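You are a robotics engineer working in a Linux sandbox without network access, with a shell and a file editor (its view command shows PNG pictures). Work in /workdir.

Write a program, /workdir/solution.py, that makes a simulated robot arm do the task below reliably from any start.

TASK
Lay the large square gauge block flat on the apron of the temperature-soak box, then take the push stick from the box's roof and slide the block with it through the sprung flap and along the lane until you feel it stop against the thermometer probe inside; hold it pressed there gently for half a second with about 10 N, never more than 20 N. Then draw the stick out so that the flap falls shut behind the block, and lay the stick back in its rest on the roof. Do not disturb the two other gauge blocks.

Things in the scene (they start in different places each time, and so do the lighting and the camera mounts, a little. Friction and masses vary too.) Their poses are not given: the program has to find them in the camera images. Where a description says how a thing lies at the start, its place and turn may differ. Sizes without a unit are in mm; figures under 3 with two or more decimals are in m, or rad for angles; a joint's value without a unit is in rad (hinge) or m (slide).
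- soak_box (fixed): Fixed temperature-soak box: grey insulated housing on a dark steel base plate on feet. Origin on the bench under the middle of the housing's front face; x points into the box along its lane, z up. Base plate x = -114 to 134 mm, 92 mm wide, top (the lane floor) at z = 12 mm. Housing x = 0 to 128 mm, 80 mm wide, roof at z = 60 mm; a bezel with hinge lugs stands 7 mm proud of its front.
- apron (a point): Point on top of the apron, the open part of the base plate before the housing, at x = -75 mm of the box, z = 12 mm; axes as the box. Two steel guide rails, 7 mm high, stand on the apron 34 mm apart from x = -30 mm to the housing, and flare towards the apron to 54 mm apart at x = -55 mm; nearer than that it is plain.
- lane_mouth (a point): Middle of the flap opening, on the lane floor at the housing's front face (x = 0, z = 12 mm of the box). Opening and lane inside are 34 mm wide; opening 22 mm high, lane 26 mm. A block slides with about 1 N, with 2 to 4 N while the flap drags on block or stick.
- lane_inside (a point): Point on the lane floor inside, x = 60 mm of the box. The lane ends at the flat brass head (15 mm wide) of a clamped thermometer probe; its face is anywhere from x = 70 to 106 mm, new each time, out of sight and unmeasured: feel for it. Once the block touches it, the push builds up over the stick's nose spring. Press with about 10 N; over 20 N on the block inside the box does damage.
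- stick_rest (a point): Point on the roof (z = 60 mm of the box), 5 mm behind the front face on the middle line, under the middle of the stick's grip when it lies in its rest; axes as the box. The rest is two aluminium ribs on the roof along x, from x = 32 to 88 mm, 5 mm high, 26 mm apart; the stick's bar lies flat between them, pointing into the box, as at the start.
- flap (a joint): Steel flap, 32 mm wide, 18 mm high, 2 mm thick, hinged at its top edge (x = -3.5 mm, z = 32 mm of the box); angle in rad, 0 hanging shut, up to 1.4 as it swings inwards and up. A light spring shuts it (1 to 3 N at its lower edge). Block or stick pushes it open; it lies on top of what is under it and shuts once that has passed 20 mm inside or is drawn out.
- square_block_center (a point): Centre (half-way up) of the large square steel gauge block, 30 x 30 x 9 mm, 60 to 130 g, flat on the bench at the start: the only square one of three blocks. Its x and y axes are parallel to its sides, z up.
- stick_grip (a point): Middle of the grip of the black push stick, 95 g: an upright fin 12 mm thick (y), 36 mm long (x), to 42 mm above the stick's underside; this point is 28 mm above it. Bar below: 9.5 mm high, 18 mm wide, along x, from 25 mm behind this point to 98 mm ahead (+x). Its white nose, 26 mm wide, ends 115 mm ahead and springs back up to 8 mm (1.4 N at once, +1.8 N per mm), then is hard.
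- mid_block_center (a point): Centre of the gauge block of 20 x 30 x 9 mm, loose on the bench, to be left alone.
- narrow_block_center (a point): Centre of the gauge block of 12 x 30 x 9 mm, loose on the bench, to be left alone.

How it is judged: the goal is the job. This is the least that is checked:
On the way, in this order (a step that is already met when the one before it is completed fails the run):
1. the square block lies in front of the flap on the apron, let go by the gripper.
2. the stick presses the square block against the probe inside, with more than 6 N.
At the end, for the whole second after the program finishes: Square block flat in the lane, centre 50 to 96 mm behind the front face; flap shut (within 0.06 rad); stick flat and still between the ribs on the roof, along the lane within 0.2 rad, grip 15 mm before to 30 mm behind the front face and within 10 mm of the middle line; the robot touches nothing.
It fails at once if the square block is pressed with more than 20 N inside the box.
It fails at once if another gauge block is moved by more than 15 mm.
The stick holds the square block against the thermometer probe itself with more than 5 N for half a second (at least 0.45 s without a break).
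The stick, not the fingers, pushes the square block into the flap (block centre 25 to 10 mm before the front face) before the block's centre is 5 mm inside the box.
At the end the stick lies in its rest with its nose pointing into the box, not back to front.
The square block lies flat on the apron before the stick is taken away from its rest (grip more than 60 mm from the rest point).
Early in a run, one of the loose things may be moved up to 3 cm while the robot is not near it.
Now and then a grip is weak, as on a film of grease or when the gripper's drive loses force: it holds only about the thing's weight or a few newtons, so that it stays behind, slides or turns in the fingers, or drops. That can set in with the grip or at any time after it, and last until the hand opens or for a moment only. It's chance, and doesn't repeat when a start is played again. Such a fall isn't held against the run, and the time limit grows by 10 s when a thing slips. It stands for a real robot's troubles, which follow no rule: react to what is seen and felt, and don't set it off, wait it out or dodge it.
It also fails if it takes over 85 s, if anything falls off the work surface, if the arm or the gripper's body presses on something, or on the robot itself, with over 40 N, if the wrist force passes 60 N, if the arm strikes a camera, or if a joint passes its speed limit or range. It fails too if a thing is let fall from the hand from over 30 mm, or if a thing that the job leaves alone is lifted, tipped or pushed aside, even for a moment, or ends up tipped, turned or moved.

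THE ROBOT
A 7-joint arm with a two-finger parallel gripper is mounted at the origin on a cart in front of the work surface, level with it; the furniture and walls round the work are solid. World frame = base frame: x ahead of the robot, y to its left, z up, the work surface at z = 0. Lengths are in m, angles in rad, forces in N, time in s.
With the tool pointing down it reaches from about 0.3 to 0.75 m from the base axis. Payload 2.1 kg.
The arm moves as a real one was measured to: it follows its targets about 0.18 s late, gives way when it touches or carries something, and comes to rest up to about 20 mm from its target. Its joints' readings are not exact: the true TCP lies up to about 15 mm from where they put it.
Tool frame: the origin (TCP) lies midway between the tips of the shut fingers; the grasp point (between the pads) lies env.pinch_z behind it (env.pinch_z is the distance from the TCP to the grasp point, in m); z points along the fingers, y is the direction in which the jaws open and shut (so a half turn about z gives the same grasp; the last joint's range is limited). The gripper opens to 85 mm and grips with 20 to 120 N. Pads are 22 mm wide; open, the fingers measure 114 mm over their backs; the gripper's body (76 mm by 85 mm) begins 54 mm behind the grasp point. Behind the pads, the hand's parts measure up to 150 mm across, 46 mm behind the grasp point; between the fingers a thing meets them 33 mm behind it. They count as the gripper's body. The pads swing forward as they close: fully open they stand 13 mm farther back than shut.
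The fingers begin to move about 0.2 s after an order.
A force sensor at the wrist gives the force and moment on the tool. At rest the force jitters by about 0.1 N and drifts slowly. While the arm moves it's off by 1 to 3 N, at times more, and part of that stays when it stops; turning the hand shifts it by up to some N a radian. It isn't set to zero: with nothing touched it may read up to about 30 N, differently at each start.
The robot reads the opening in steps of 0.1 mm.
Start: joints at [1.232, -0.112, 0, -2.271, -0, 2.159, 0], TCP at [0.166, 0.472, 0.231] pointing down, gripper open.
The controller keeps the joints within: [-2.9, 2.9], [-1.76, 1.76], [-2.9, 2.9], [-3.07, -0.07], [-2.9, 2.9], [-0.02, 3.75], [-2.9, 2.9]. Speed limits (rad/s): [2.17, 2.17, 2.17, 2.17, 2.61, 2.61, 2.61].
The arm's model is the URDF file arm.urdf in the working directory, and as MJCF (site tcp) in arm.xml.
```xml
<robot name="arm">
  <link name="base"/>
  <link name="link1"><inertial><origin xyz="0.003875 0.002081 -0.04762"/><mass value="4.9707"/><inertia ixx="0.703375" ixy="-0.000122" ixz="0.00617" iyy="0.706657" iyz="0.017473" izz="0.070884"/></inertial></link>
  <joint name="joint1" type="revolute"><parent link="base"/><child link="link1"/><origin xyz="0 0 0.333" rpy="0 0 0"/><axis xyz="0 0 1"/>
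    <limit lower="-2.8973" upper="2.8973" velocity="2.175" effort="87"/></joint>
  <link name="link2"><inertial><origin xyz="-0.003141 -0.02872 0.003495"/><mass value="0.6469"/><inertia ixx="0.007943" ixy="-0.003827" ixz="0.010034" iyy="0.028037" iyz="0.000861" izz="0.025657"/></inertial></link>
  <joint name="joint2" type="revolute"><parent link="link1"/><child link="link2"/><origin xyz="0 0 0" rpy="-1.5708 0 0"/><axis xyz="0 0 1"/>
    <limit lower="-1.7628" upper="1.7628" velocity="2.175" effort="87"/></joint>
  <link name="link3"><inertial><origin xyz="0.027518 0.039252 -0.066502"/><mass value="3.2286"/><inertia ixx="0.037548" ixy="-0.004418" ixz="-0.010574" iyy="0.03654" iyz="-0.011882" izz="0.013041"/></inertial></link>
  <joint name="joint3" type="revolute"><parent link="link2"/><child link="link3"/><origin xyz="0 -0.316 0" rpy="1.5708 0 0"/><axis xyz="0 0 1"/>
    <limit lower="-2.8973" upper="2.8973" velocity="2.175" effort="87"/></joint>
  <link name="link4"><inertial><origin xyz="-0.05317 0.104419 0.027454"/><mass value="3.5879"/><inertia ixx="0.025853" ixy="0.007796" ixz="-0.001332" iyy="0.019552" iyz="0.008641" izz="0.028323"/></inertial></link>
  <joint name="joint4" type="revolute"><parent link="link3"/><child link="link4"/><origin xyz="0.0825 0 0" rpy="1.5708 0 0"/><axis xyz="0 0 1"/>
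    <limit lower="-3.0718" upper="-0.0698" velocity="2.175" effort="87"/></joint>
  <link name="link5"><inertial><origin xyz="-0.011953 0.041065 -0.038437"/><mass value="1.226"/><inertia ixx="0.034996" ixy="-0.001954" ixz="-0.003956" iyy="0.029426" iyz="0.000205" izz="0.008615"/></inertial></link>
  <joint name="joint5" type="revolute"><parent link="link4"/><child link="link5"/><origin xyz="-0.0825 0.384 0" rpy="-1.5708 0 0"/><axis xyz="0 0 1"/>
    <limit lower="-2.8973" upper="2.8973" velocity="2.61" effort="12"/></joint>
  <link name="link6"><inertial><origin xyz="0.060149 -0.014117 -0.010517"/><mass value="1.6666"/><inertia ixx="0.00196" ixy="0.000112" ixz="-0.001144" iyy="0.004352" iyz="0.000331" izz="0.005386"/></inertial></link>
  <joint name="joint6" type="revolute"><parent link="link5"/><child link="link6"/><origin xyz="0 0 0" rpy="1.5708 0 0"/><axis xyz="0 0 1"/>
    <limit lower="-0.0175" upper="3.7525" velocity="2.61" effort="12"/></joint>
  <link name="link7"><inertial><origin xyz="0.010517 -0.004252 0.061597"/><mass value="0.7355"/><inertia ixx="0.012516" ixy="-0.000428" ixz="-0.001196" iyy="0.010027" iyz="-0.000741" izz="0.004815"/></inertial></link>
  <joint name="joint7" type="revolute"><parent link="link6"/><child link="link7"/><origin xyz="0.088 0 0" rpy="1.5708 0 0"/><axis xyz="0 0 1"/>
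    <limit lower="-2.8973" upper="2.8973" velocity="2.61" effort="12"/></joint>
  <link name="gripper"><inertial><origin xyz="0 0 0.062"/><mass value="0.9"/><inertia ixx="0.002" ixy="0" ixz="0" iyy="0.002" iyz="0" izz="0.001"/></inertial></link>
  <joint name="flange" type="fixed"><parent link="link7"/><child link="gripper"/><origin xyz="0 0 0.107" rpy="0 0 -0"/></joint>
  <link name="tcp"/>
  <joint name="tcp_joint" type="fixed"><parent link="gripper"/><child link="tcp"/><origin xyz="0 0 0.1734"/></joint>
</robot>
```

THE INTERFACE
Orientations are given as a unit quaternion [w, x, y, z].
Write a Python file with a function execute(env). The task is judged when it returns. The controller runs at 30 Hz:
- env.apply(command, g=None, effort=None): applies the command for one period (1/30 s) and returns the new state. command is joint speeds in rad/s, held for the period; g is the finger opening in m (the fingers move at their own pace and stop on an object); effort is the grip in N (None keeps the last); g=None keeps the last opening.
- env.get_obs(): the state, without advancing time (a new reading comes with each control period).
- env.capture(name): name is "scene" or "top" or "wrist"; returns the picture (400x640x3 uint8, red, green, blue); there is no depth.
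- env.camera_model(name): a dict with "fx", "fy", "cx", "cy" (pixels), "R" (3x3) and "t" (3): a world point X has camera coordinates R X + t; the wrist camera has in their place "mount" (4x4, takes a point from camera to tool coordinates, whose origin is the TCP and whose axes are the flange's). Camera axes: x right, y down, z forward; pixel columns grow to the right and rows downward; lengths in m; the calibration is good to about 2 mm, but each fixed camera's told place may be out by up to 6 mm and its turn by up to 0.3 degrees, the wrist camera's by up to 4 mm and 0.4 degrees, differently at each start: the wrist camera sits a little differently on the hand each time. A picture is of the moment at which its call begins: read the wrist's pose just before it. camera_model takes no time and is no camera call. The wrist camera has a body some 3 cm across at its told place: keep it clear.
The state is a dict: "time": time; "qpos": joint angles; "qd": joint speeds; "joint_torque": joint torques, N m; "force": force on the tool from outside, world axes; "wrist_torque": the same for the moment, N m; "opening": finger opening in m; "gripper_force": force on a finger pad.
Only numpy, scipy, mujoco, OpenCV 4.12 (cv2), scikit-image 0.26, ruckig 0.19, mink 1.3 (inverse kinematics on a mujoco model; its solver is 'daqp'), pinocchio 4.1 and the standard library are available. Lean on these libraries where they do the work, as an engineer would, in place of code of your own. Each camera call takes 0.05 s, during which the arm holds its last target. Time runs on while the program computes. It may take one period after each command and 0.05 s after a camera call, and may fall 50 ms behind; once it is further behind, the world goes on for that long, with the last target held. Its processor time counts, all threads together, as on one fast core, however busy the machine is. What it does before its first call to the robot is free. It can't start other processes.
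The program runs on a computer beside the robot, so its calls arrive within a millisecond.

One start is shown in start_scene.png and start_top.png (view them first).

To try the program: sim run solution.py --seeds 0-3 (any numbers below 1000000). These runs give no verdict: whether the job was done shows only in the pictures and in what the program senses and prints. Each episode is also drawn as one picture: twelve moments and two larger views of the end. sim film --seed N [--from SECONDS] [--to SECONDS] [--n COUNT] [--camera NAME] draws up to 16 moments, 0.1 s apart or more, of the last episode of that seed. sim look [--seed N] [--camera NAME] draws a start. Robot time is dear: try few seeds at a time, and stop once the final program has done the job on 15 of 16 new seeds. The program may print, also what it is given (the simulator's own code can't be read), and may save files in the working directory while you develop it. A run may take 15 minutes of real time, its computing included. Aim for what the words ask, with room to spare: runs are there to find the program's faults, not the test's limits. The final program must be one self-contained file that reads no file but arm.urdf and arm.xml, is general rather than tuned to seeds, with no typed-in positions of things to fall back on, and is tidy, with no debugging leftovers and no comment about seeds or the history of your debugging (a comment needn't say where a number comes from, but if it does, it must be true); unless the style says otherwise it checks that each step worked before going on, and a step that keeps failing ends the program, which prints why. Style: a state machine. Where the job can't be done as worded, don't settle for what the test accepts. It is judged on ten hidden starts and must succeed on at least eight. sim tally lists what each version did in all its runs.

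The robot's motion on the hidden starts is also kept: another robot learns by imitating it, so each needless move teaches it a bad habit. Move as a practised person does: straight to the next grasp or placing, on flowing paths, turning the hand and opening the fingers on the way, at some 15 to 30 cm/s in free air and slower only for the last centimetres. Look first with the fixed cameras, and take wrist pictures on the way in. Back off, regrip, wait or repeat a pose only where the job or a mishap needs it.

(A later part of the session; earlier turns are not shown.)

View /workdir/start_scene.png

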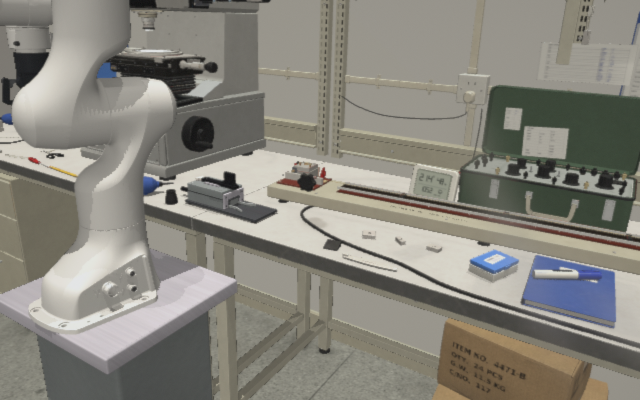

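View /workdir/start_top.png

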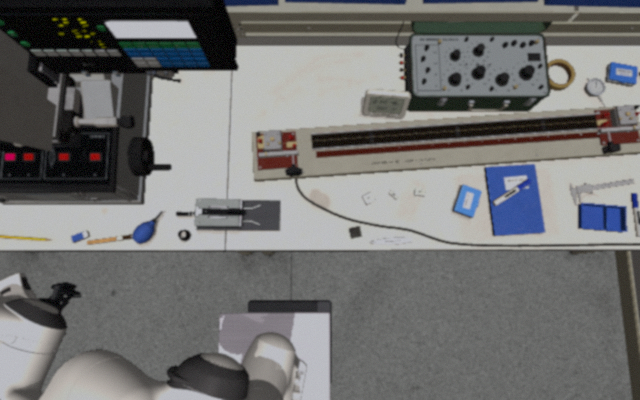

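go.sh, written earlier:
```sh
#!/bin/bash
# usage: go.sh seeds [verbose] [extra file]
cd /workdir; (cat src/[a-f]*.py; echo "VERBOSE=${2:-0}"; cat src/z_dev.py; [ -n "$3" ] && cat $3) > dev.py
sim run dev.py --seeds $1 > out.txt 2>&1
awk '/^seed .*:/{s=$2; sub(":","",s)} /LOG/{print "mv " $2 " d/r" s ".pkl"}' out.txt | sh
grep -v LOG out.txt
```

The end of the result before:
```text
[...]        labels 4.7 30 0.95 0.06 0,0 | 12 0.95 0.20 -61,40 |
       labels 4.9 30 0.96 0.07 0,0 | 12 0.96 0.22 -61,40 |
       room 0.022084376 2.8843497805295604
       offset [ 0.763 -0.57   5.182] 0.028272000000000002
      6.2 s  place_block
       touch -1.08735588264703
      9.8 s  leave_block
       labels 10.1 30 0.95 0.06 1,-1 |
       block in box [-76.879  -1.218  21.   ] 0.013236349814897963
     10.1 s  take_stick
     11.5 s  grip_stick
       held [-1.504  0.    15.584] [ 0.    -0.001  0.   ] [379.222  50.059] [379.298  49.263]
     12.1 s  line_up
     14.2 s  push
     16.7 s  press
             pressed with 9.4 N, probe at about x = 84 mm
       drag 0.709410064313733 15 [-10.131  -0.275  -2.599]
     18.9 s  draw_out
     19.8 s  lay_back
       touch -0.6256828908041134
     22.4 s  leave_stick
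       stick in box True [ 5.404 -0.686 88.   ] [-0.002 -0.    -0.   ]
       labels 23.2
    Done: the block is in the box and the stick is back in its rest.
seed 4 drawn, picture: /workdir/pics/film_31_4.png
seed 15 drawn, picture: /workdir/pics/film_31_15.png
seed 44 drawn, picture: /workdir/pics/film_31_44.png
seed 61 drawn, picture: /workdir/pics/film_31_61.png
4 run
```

```bash
cd /workdir; python -c "
from show import *
traces(44,4,9.2)
pics(44,4.7,8.3,fn='a.png',x0=140,x1=620,S=1);pics(15,4.3,7.6,fn='b.png',x0=140,x1=620,S=1)
o=[]
for s in (44,15):
    c,l,p=load(s); b=BenchMap(np.mean([p[0]['im'],p[1]['im']],0),Camera(c['top']),.009); x=p[9]; T=x['pose']['block']; k=Kinematics()
    im=np.dstack([np.clip(b.shade*200,0,255).astype(np.uint8)]*3); im[b.clutter,2]=200
    S=8; im=cv2.resize(im,None,fx=S,fy=S,interpolation=cv2.INTER_NEAREST); f=lambda P:(((P[...,:2]-b.corner[:2])/b.STEP+.5)*S).astype(np.int32)
    cv2.polylines(im,[f(carry(T,np.array([[-1,-1,0],[-1,1,0],[1,1,0],[1,-1,0]])*.015))],True,(0,255,0),2)
    e=[e for e in l if e[1]['time']>5.3][0]; H=k(e[1]['qpos']+e[3])[0]
    for sg in (1,-1): cv2.polylines(im,[f(carry(H,np.array([[-11,22*sg,0],[11,22*sg,0],[11,31*sg,0],[-11,31*sg,0]])*.001))],True,(255,0,0),2)
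    u,v=f(T[:3,3]); o.append(im[v-300:v+300,u-400:u+400]); print(s,[(round(e[1]['time'],2),round(k(e[1]['qpos']+e[3])[0][2,3]*1e3,1)) for e in l if 5<e[1]['time']<5.7][::2])
o=np.hstack(o); o=np.hstack([o,np.zeros((600,320,3),np.uint8)])
cv2.imwrite('m.png',np.vstack([cv2.imread(f+'.png') for f in 'ab']+[o]))"
```

View /workdir/m.png

```text
44 [(5.01, np.float64(54.0)), (5.12, np.float64(49.7)), (5.19, np.float64(49.2)), (5.26, np.float64(49.1)), (5.33, np.float64(50.9)), (5.39, np.float64(55.4)), (5.46, np.float64(56.6)), (5.53, np.float64(54.8)), (5.59, np.float64(53.6)), (5.66, np.float64(53.1))]
15 [(5.03, np.float64(27.4)), (5.09, np.float64(24.0)), (5.16, np.float64(20.1)), (5.22, np.float64(16.0)), (5.29, np.float64(11.9)), (5.36, np.float64(8.1)), (5.42, np.float64(5.2)), (5.49, np.float64(5.4)), (5.56, np.float64(5.9)), (5.62, np.float64(7.4)), (5.69, np.float64(8.6))]
```

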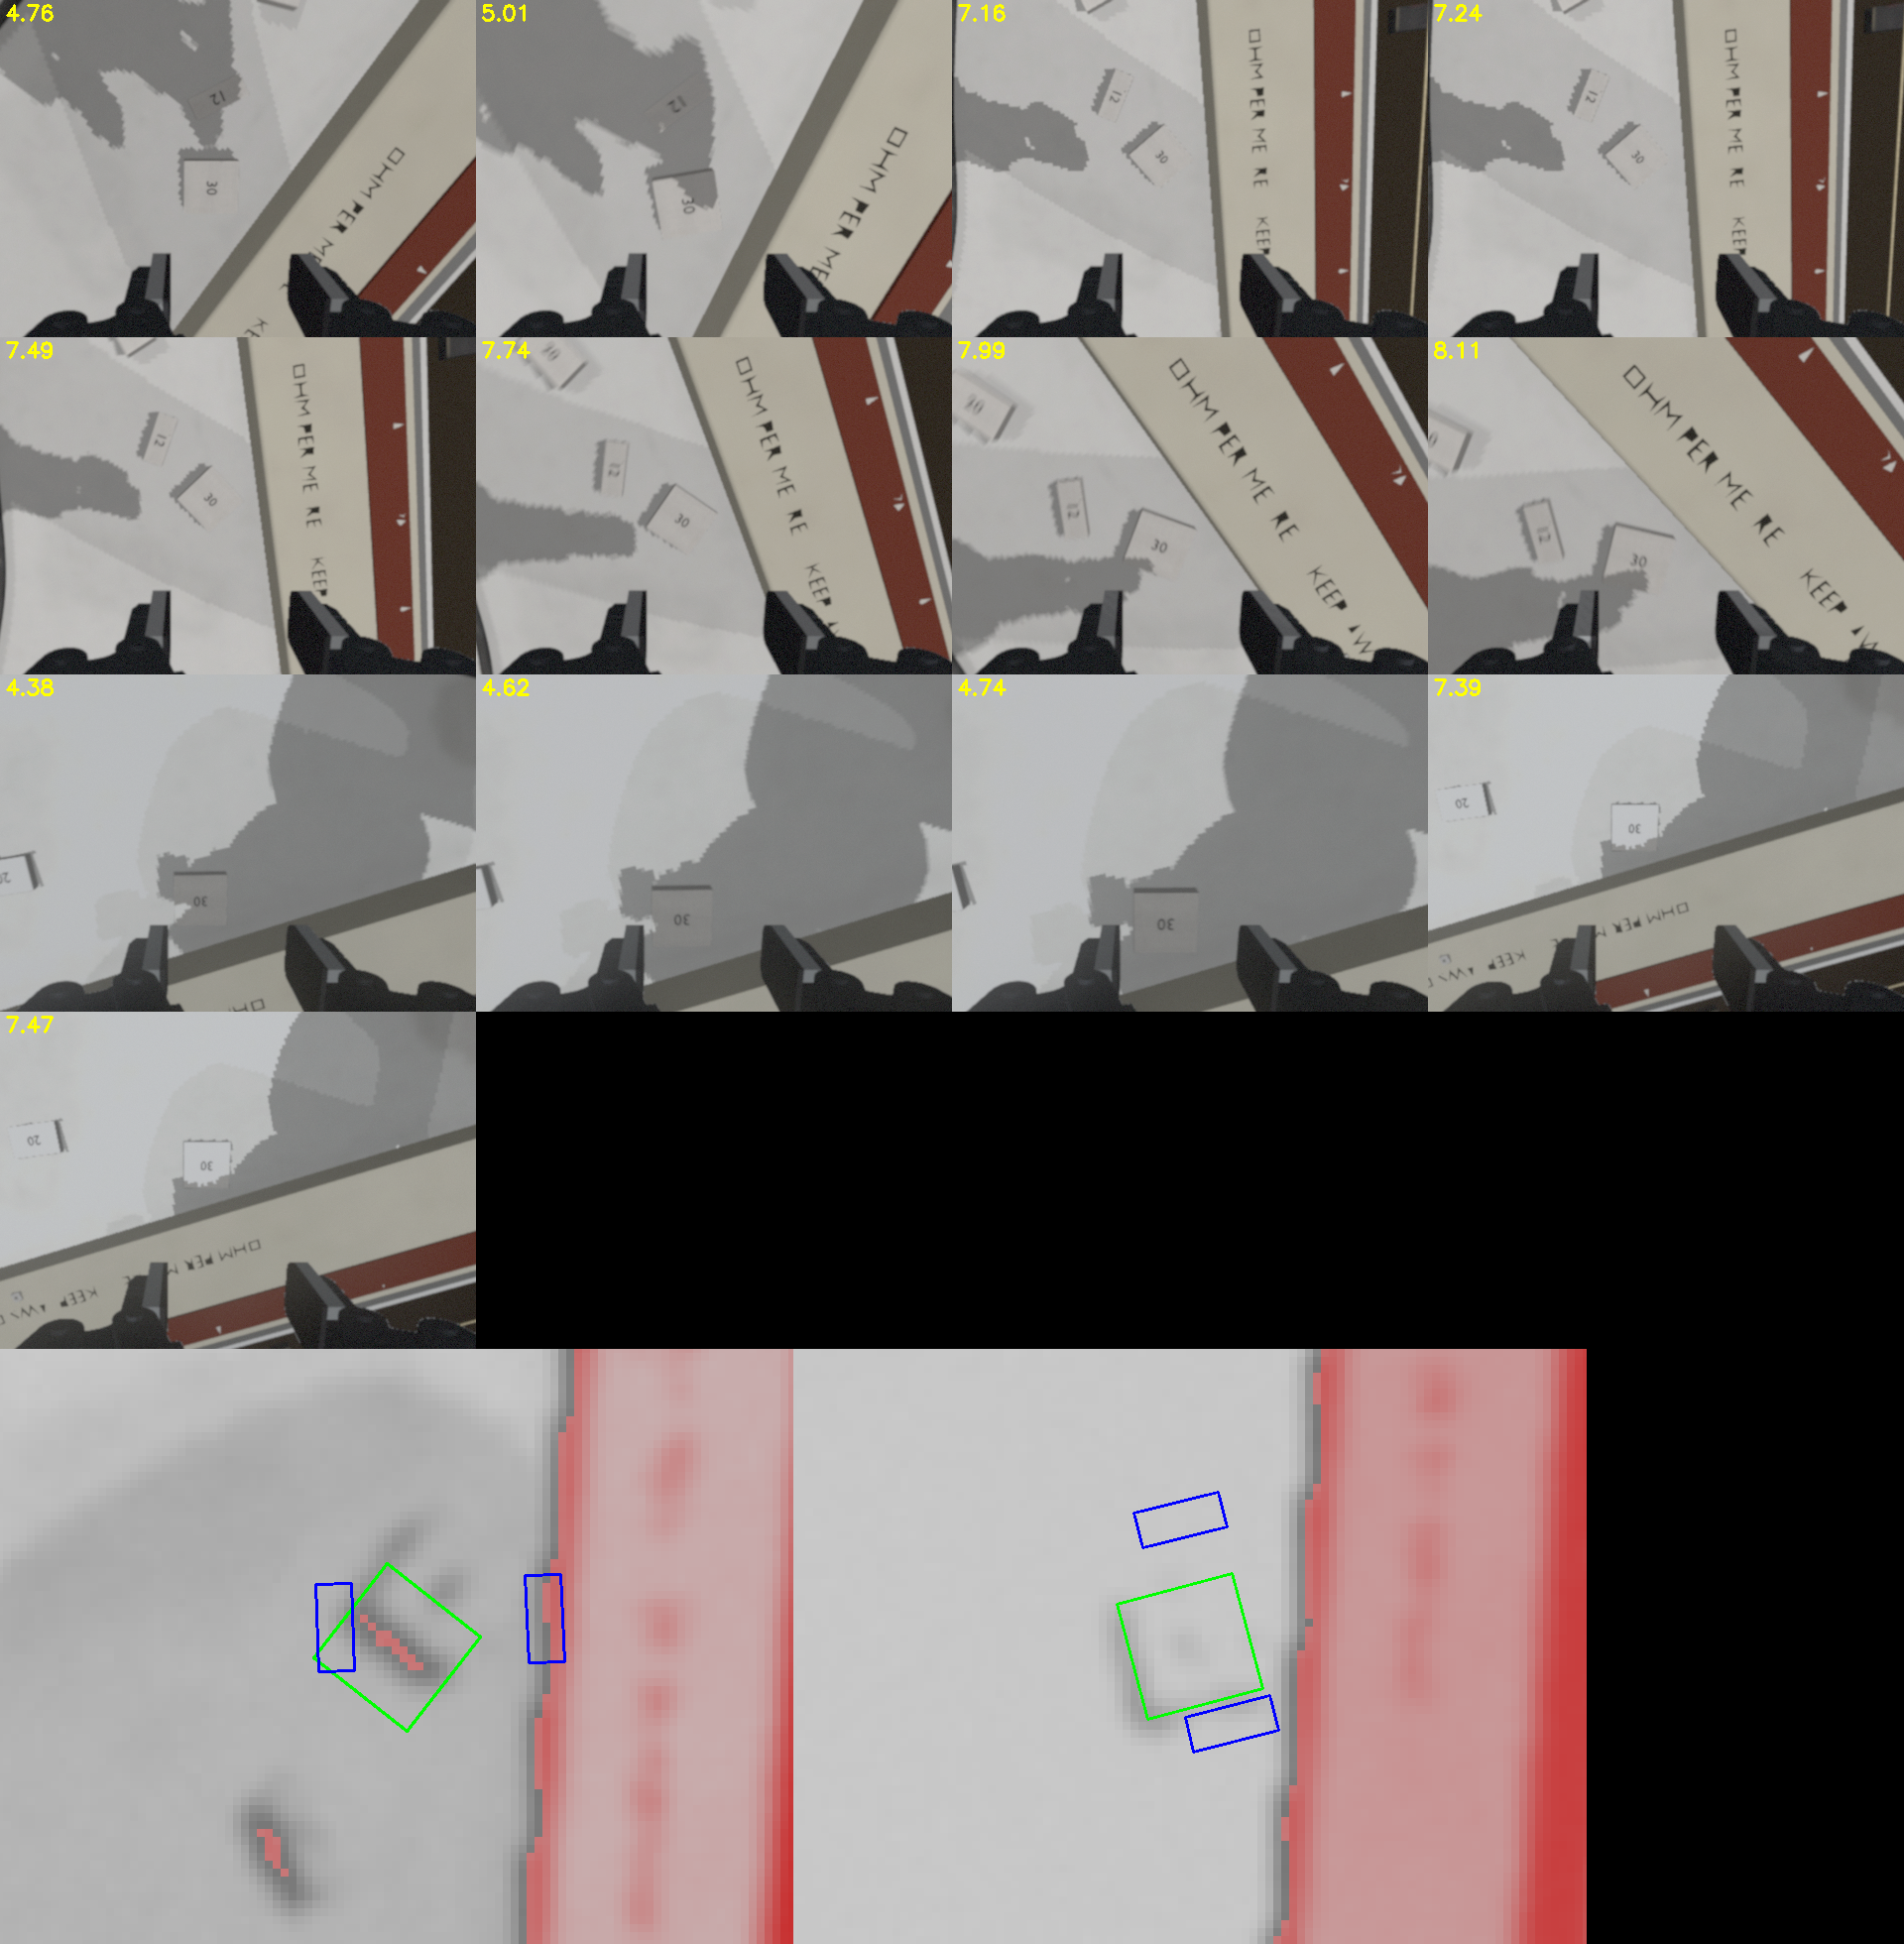

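```bash
cd /workdir; python -c "
from show import *
c,l,p=load(44); k=Kinematics(); sc=Scene(c['wrist']); W=[x for x in p if x['n']=='wrist']
def R(t,z):
    x=min(W,key=lambda x:abs(x['o']['time']-t)); sc.joints=x['joints']; sc.pose=x['pose']; return sc.camera(x['o']['qpos']).rectify(x['im'][...,1].astype(np.float32),[.565,-.37,z],.0005,(60,160))
for z in np.arange(.026,.06,.003): print(round(z,3),'%.2f'%np.corrcoef(R(7.24,z).ravel(),R(7.99,z).ravel())[0,1],end=' | ')
print()
for t0 in (8.2,11.7): print([(round(e[1]['time'],2),round(float(k(e[1]['qpos']+e[3])[0][2,3])*1e3,1),e[1]['force'].round(0).tolist()) for e in l if t0+.1<e[1]['time']<t0+.7][::2])
c,l,p=load(15)
for e in l:
    if 5.3<e[1]['time']<5.55: print(e[1]['force'],e[1]['wrist_torque'])
"
```

```text
0.026 0.37 | 0.029 0.38 | 0.032 0.41 | 0.035 0.46 | 0.038 0.52 | 0.041 0.59 | 0.044 0.69 | 0.047 0.80 | 0.05 0.85 | 0.053 0.82 | 0.056 0.68 | 0.059 0.48 | 
[(8.32, 34.0, [-0.0, -6.0, 3.0]), (8.39, 28.5, [-1.0, -4.0, 2.0]), (8.46, 23.4, [-1.0, -5.0, 1.0]), (8.53, 18.8, [-0.0, -5.0, 1.0]), (8.59, 14.7, [-0.0, -4.0, 2.0]), (8.66, 10.9, [0.0, -5.0, 2.0]), (8.72, 8.2, [-6.0, -0.0, 14.0]), (8.79, 8.6, [-6.0, -1.0, 10.0]), (8.86, 9.3, [-4.0, -2.0, 3.0])]
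[(11.82, 37.0, [1.0, -5.0, 2.0]), (11.89, 31.2, [-0.0, -4.0, 3.0]), (11.96, 25.8, [0.0, -5.0, 2.0]), (12.03, 20.9, [-1.0, -5.0, 2.0]), (12.09, 16.7, [-0.0, -5.0, 2.0]), (12.16, 12.8, [-1.0, -5.0, 2.0]), (12.22, 9.3, [-4.0, -2.0, 13.0]), (12.29, 9.5, [-6.0, -1.0, 10.0]), (12.36, 10.4, [-3.0, -3.0, 3.0])]
[ 0.24 -4.45  2.49] [ 0.13  0.04 -0.11]
[ 0.99 -4.71  2.31] [ 0.13  0.06 -0.12]
[ 0.25 -4.62  2.45] [ 0.13  0.05 -0.12]
[-4.46 -2.4  17.19] [1.36 0.81 0.1 ]
[ 0.22 -4.21  3.43] [ 0.18 -0.08 -0.13]
[ 0.69 -4.59  3.05] [ 0.14 -0.03 -0.12]
[ 0.13 -3.9   2.66] [ 0.2   0.07 -0.12]
```

```bash
cd /workdir; python - <<'E'
from ed import sub
sub('src/b_top.py',("""        self.clearance = self.STEP * cv2.distanceTransform((~self.clutter).astype(np.uint8), cv2.DIST_L2, 3)
""","""        # Small dark patches are the blocks' own shadows; clutter that borders a broad thing may be tall.
        _, parts, stats, _ = cv2.connectedComponentsWithStats(self.clutter.astype(np.uint8))
        low = self.clutter & (stats[:, cv2.CC_STAT_AREA] > 130)[parts]
        not_bench = ((self.shade < 0.8) | self.clutter).astype(np.uint8)
        broad = cv2.morphologyEx(not_bench, cv2.MORPH_OPEN, np.ones((18, 18), np.uint8))
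        tall = cv2.dilate((low & (cv2.dilate(broad, np.ones((7, 7), np.uint8)) > 0)).astype(np.uint8), np.ones((3, 3), np.uint8))
        self.clearance = self.STEP * np.dstack([cv2.distanceTransform(1 - mask, cv2.DIST_L2, 3) - cv2.distanceTransform(mask, cv2.DIST_L2, 3)
                                                for mask in (low.astype(np.uint8), tall)])
"""),("""Distance from each place to the nearest clutter.""","""Distances from each place to the nearest clutter and to the nearest tall clutter."""),
("sample(self.clearance, (places[None] - self.corner[:2]) / self.STEP)[0]","sample(self.clearance, (places - self.corner[:2]) / self.STEP)"))
s=open('src/f_job.py').read()
a=s.index("    def finger_room"); b=s.index("    def block_is_placed")
s=s[:a]+'''    def plan_grasp(self, turn_cost):
        """Choose the grip on the square block that keeps the hand clear of everything round it.

        Plain grips are preferred: upright, centred, wide open and near the present heading.
        """
        T = self.scene.pose["block"]
        headings = self.grasp.heading + wrap(angles(T)[0] - self.grasp.heading, np.pi / 2) + np.arange(-2, 3) * np.pi / 2
        headings = headings[abs(headings - np.arctan2(T[1, 3], T[0, 3]) - np.pi) < 2.6]
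        # The hand may lean only a little towards the camera's side, which will face the housing.
        heading, lean, shift, opening = (axis.ravel() for axis in np.meshgrid(
            headings, [-0.3, -0.15, 0, 0.15], [-4 * MM, 0, 4 * MM], [self.OPENING, self.TIGHT_OPENING]))
        finger = FINGER + np.multiply.outer(opening / 2, [[0, 1, 0]])
        points = np.concatenate([finger, finger * [1, -1, 1]], axis=1) + np.multiply.outer(shift, [[1, 0, 0]])
        points = points @ Rotation.from_euler("ZY", np.c_[heading, lean]).as_matrix().transpose(0, 2, 1)
        points += [*T[:2, 3], self.TIP_CLEARANCE]
        low = np.tile(FINGER[:, 2] < BLOCK_HEIGHT, 2)
        room = self.bench.room(points[..., :2])
        room = np.minimum(room[:, low, 0].min(1), np.where(points[..., 2] < CLUTTER_HEIGHT, room[..., 1], 1).min(1))
        cost = np.clip(self.wanted_room - room, 0, 0.025)
        for name, other in self.others.items():
            outside = abs(carry(inv(other), points[:, low])[..., :2]) - [BLOCK_SIDE / 2, BLOCK_WIDTH[name] / 2]
            gap = (norm(np.maximum(outside, 0), axis=2) + np.minimum(outside.max(2), 0)).min(1)
            cost += 2 * np.maximum(5 * MM - gap, 0)
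        cost += (turn_cost * abs(heading - self.grasp.heading) + 12 * MM * abs(lean) + 0.3 * abs(shift)
                 + 1.5 * MM * (opening < self.OPENING) + 3 * MM * abs(lean - self.grasp.lean))
        k = cost.argmin()
        self.grasp = Grasp(heading[k], lean[k], shift[k], opening[k])
        self.debug = room[k], cost[k]  #DBG

    def block_grasp(self, height):
        """Hand pose for the chosen grip, with the fingertips this high above the block's underside."""
        (heading, lean, shift, _), T = self.grasp, self.scene.pose["block"]
        xy = T[:2, 3] + shift * np.array([np.cos(heading), np.sin(heading)])
        return np.r_[xy, T[2, 3] - BLOCK_HEIGHT + height + 9 * MM * abs(lean), heading, lean, 0]

'''+s[b:]
open('src/f_job.py','w').write(s)
sub('src/f_job.py',("class Job:",'''Grasp = namedtuple("Grasp", "heading lean shift opening")

# Outline of a finger and its link pins: along the pad, outwards from its face, up from its tip.
FINGER = np.array([[x * half, out, up] for x in (-1, 0, 1)
                   for half, out, up in ((11, 0, 0), (11, 8, 0), (8, 14, 8), (19.5, 1, 39), (19.5, 14, 39), (14, 32, 45))]) * MM
CLUTTER_HEIGHT = 55 * MM


class Job:'''),
("40 * MM, 100 * MM","40 * MM, 118 * MM"),
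("sightings of its label, heading of the grasp, deviation of its height.","sightings of its label, deviation of its height, and how to grip it."),
("        self.sightings, self.heading, self.block_doubt = 0, 0.0, 0.3 * MM\n        self.others = {}","        self.sightings, self.block_doubt = 0, 0.3 * MM\n        self.grasp, self.wanted_room, self.others = None, 7 * MM, {}"),
("""        self.heading = angles(scene.pose["box"])[0] % (2 * np.pi) + 1.1
""","""        self.grasp = Grasp(angles(scene.pose["box"])[0] % (2 * np.pi) + 1.0, 0, 0, self.OPENING)
        self.plan_grasp(2 * MM)
"""),
("        height = 32 * MM\n","        height = CLUTTER_HEIGHT\n"),
("""                arm.steer(self.block_grasp(height))

        def lined_up():""","""                self.plan_grasp(4 * MM)
                arm.steer(self.block_grasp(height))

        def last_look(shot):
            if self.see_block(shot, 0.03):
                yaw = self.grasp.heading
                self.grasp = self.grasp._replace(heading=yaw + wrap(angles(scene.pose["block"])[0] - yaw, np.pi / 2))
                arm.steer(self.block_grasp(height))

        def lined_up():"""),
("norm(left[:2]) < 2 * MM and abs(left[3]) < 0.05 and left[2] > -2 * MM","norm(left[:2]) < 2 * MM and norm(left[3:]) < 0.05 and left[2] > -3 * MM"),
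("""        arm.go(self.block_grasp(height), 0.11, 0.45, 0.5)
""","""        self.plan_grasp(2 * MM)
        arm.go(self.block_grasp(height), 0.11, 0.45, 0.45)
"""),
("""        if self.finger_room(self.heading, self.OPENING) < 4 * MM:
            arm.grip(self.TIGHT_OPENING)
""","""        arm.grip(self.grasp.opening)
"""),
("""        arm.go(self.block_grasp(height), 0.06, 0.35, np.inf)
        self.follow(0.5, look, 1.0)
""","""        arm.go(self.block_grasp(height + 10 * MM), 0.1, 0.4, np.inf)
        arm.go(self.block_grasp(height), 0.035, 0.3, 0.35)
        self.follow(0.85)
        self.follow(0.55, last_look, 1.0)
"""),
("""            if self.here()[2, 3] > scene.pose["block"][2, 3] - 2 * MM:
""","""            if self.here()[2, 3] > self.block_grasp(height)[2] + 4 * MM:
                self.wanted_room += 6 * MM
"""),
("""print("   room", self.finger_room(self.heading, self.OPENING), self.heading)""","""print("   room", np.array(self.debug), np.array(self.grasp))"""),
("""        offset = (inv(self.here()) @ scene.pose["block"])[:3, 3]
""","""        offset = (inv(self.here()) @ scene.pose["block"])[:3, 3]
        lean = angles(self.here())[1]
"""),("frame(offset * [1, 0, 1]), np","frame(offset * [1, 0, 1], pitch=-lean), np"),
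("""        self.rise_to(self.CARRY_HEIGHT, 0.12, 0.28)
        far = norm(arm.goal[:2] - over_lane(APRON_X, 0)[:2]) > 0.13
""","""        far = norm(arm.goal[:2] - over_lane(APRON_X, 0)[:2]) > 0.13
        hemmed_in = far and self.bench.room(arm.goal[None, None, :2])[0, 0, 1] < 45 * MM
        self.rise_to(CLUTTER_HEIGHT + 4 * MM if hemmed_in else self.CARRY_HEIGHT, 0.13, 0.3)
"""),
("""        self.heading = arm.goal[3]
        for xy in spots:
            self.expect_block(xy, self.heading)
            self.rise_to(0.06)
            behind = xy - 0.03 * np.array([np.cos(self.heading), np.sin(self.heading)])
            arm.go(np.r_[behind, 0.125, self.heading, 0, 0], 0.22, 0.45, 0.35)
""","""        heading = arm.goal[3]
        self.grasp = Grasp(heading, 0, 0, self.OPENING)
        for xy in spots:
            self.expect_block(xy, heading)
            self.rise_to(0.07)
            arm.go(np.r_[xy - 0.03 * np.array([np.cos(heading), np.sin(heading)]), 0.125, heading, 0, 0], 0.22, 0.45, 0.35)
"""),("np.array([np.sin(self.heading), -np.cos(self.heading)]), self.heading)","np.array([np.sin(heading), -np.cos(heading)]), heading)"),
("min(1.7 * (self.PRESS - force), self.PRESS)","min(2.2 * (self.PRESS - force), self.PRESS)"),
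("arm.load = 0.9 * np.clip","arm.load = 0.95 * np.clip"))
sub('src/a_head.py',("import Counter","import Counter, namedtuple"))
sub('src/e_arm.py',("self.add(delta, max(0.3 + 2.5 * np.sqrt(size), min(","self.add(delta, max(0.3 + 2.5 * np.sqrt(size), 1.5 * norm(delta[3:]) / self.TURN_SPEED, min("))
E
N=400 ./go.sh 44,15,66,35
```

```text
seed 44: ran (24.24 s, 0.41 s of it while the program computed)
  peaks (forces smoothed over 0.04 s; joint_speed as a share of its limit): {'wrist_N': 10.74, 'joint_speed': 0.54}
  printed:
      0.0 s  survey
      0.6 s  fly_to_block
      4.3 s  grasp_block
       labels 4.3 30 0.89 0.07 -12,9 |
       labels 4.5 30 0.95 0.04 0,3 |
       labels 4.8 30 0.96 0.06 -0,2 | 12 0.91 0.18 -27,43 |
       labels 5.4 30 0.95 0.09 1,0 |
       room [0.008 0.005] [ 0.655 -0.3    0.     0.038]
       offset [0.787 1.371 2.393] 0.028158000000000002
      6.5 s  place_block
       touch -1.5806569589328598
     10.1 s  leave_block
       labels 10.4 30 0.96 0.08 1,1 |
       block in box [-74.505   0.004  21.   ] 0.008827787193088632
     10.5 s  take_stick
     11.9 s  grip_stick
       held [-1.426  0.    14.77 ] [ 0.    -0.001  0.   ] [377.643  45.044] [377.347  44.405]
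     12.5 s  line_up
     14.6 s  push
     17.0 s  press
             pressed with 10.0 N, probe at about x = 75 mm
       drag 0.6676701431249026 16 [-10.723   0.781  -1.618]
     18.7 s  draw_out
     19.5 s  lay_back
       touch -0.5650293279567814
     22.1 s  leave_stick
       stick in box True [ 4.328 -0.747 88.   ] [ 0.001 -0.    -0.   ]
       labels 22.9
    Done: the block is in the box and the stick is back in its rest.
seed 15: ran (24.75 s, 0.33 s of it while the program computed)
  peaks (forces smoothed over 0.04 s; joint_speed as a share of its limit): {'wrist_N': 10.8, 'joint_speed': 0.7}
  printed:
      0.0 s  survey
      0.5 s  fly_to_block
      3.8 s  grasp_block
       labels 3.9
       labels 4.1 30 0.92 0.05 6,-8 |
       labels 4.3 30 0.95 0.08 -1,2 |
       labels 5.0 30 0.93 0.07 -0,1 |
       room [-0.002  0.014] [2.872 0.15  0.004 0.038]
       offset [-3.239 -1.388  2.471] 0.028272000000000002
      6.1 s  place_block
       touch -1.6896310902143816
      9.8 s  leave_block
       labels 10.1 30 0.90 0.07 1,-2 |
       block in box [-76.572  -1.046  21.   ] -0.008554613603221295
     10.2 s  take_stick
     11.6 s  grip_stick
       held [-2.394  0.    15.032] [0. 0. 0.] [375.298  43.69 ] [375.507  43.972]
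     12.2 s  line_up
     14.2 s  push
     16.6 s  press
             pressed with 9.8 N, probe at about x = 89 mm
       drag 0.8689307497522223 16 [-10.681  -0.135  -1.996]
     19.0 s  draw_out
     20.0 s  lay_back
       touch -0.20582018360450205
     22.6 s  leave_stick
       stick in box True [ 5.347 -0.509 88.   ] [-0.013  0.    -0.   ]
       labels 23.4
    Done: the block is in the box and the stick is back in its rest.
seed 66: ran (23.6 s, 0.35 s of it while the program computed)
  peaks (forces smoothed over 0.04 s; joint_speed as a share of its limit): {'wrist_N': 25.79, 'joint_speed': 0.63}
  printed:
      0.0 s  survey
      0.6 s  fly_to_block
      3.9 s  grasp_block
       labels 4.0 30 0.91 0.05 13,-17 | 20 0.92 0.04 -38,-111 | 12 0.92 0.17 -3,68 |
       labels 4.2 30 0.93 0.07 0,0 |
       labels 4.5 30 0.94 0.04 0,0 |
       labels 4.7 30 0.96 0.07 -0,-0 |
       labels 5.0 30 0.96 0.08 -0,-0 |
       labels 5.2 30 0.97 0.09 -0,-0 |
             the hand met something with 16 N
      6.1 s  search_block
       labels 7.8 30 0.94 0.06 -0,-2 | 12 0.89 0.19 -17,83 |
       block in box [-449.492  -98.226    9.   ] -0.5023405973377617
      7.8 s  grasp_block
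       labels 7.9 30 0.94 0.08 -0,-0 |
       labels 8.1 30 0.91 0.03 0,0 |
       labels 8.4 30 0.96 0.08 0,0 |
             the hand met something with 21 N
      9.2 s  search_block
       labels 10.9
       labels 12.3 20 0.94 0.04 7,-17 | 30 0.91 0.04 59,77 |
       labels 13.7 20 0.93 0.08 16,-5 |
       labels 15.1 20 0.94 0.04 -8,-17 | 30 0.92 0.06 44,77 |
       labels 16.9 30 0.96 0.09 25,-101 | 12 0.94 0.18 8,-16 |
       block in box [-450.615  -98.06     9.   ] -0.4957701666894665
     16.9 s  grasp_block
       labels 17.0 30 0.97 0.09 -0,0 |
       labels 17.2 30 0.97 0.09 -0,0 |
       labels 17.5 30 0.90 0.06 0,0 |
       labels 17.7 30 0.97 0.07 0,0 |
       labels 18.0 30 0.96 0.05 0,0 |
             the hand met something with 24 N
     18.9 s  search_block
       labels 20.6 30 0.87 0.04 -0,-0 |
       block in box [-450.286  -97.757    9.   ] -0.5103332565057483
     20.6 s  grasp_block
       labels 20.7
       labels 20.9 30 0.92 0.07 -0,0 |
       labels 21.2 30 0.96 0.07 0,0 |
             the hand met something with 18 N
    Stopped: grasp_block failed 4 times; the last time, the hand met something with 18 N.
seed 35: ran (31.99 s, 0.44 s of it while the program computed)
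  peaks (forces smoothed over 0.04 s; joint_speed as a share of its limit): {'wrist_N': 25.39, 'joint_speed': 0.45}
  printed:
      0.0 s  survey
      0.6 s  fly_to_block
      4.3 s  grasp_block
       labels 4.3 30 0.90 0.04 22,-14 |
       labels 4.6 30 0.94 0.06 0,1 |
       labels 4.8 30 0.97 0.07 -0,1 | 12 0.90 0.17 -59,-34 |
       labels 5.4 30 0.97 0.07 0,1 |
             the hand met something with 14 N
      5.8 s  search_block
       labels 7.5
       labels 9.3 20 0.93 0.02 4,-6 |
       labels 10.8 20 0.93 0.03 16,-2 |
       labels 12.6 30 0.94 0.06 33,-1 | 12 0.93 0.19 -25,-36 |
       block in box [-485.638 -121.618    9.   ] 0.44225179620176025
     12.6 s  grasp_block
       labels 12.7 30 0.94 0.08 -0,-0 | 12 0.94 0.18 -58,-35 |
       labels 12.9 30 0.96 0.06 -0,0 | 12 0.96 0.18 -58,-35 |
       labels 13.2 30 0.97 0.06 0,0 | 12 0.96 0.19 -58,-35 |
       labels 13.7 30 0.98 0.08 -0,0 |
             the hand met something with 14 N
     14.1 s  search_block
       labels 15.8
       labels 17.6 20 0.94 0.04 5,-6 |
       labels 19.0 20 0.93 0.02 17,-2 |
       labels 20.8 30 0.93 0.07 33,-1 | 12 0.94 0.17 -25,-36 |
       block in box [-486.124 -121.975    9.   ] 0.4547181752368621
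     20.9 s  grasp_block
       labels 20.9 30 0.95 0.08 0,0 | 12 0.94 0.18 -58,-35 |
       labels 21.2 30 0.94 0.05 -0,0 | 12 0.95 0.19 -59,-35 |
       labels 21.4 30 0.97 0.06 0,-0 | 12 0.93 0.19 -59,-35 |
             the hand met something with 17 N
     22.2 s  search_block
       labels 23.9
       labels 25.8 20 0.93 0.04 5,-7 |
       labels 27.2 20 0.93 0.01 17,-3 |
       labels 29.0 30 0.91 0.06 33,-1 | 12 0.93 0.17 -25,-36 |
       block in box [-486.268 -121.942    9.   ] 0.443741731975706
     29.0 s  grasp_block
       labels 29.1 30 0.94 0.08 0,0 | 12 0.94 0.18 -58,-35 |
       labels 29.3 30 0.95 0.05 -0,0 | 12 0.95 0.18 -59,-35 |
       labels 29.6 30 0.97 0.07 0,0 | 12 0.94 0.18 -59,-35 |
             the hand met something with 18 N
    Stopped: grasp_block failed 4 times; the last time, the hand met something with 18 N.
seed 15 drawn, picture: /workdir/pics/film_35_15.png
seed 35 drawn, picture: /workdir/pics/film_35_35.png
seed 44 drawn, picture: /workdir/pics/film_35_44.png
seed 66 drawn, picture: /workdir/pics/film_35_66.png
4 run
```

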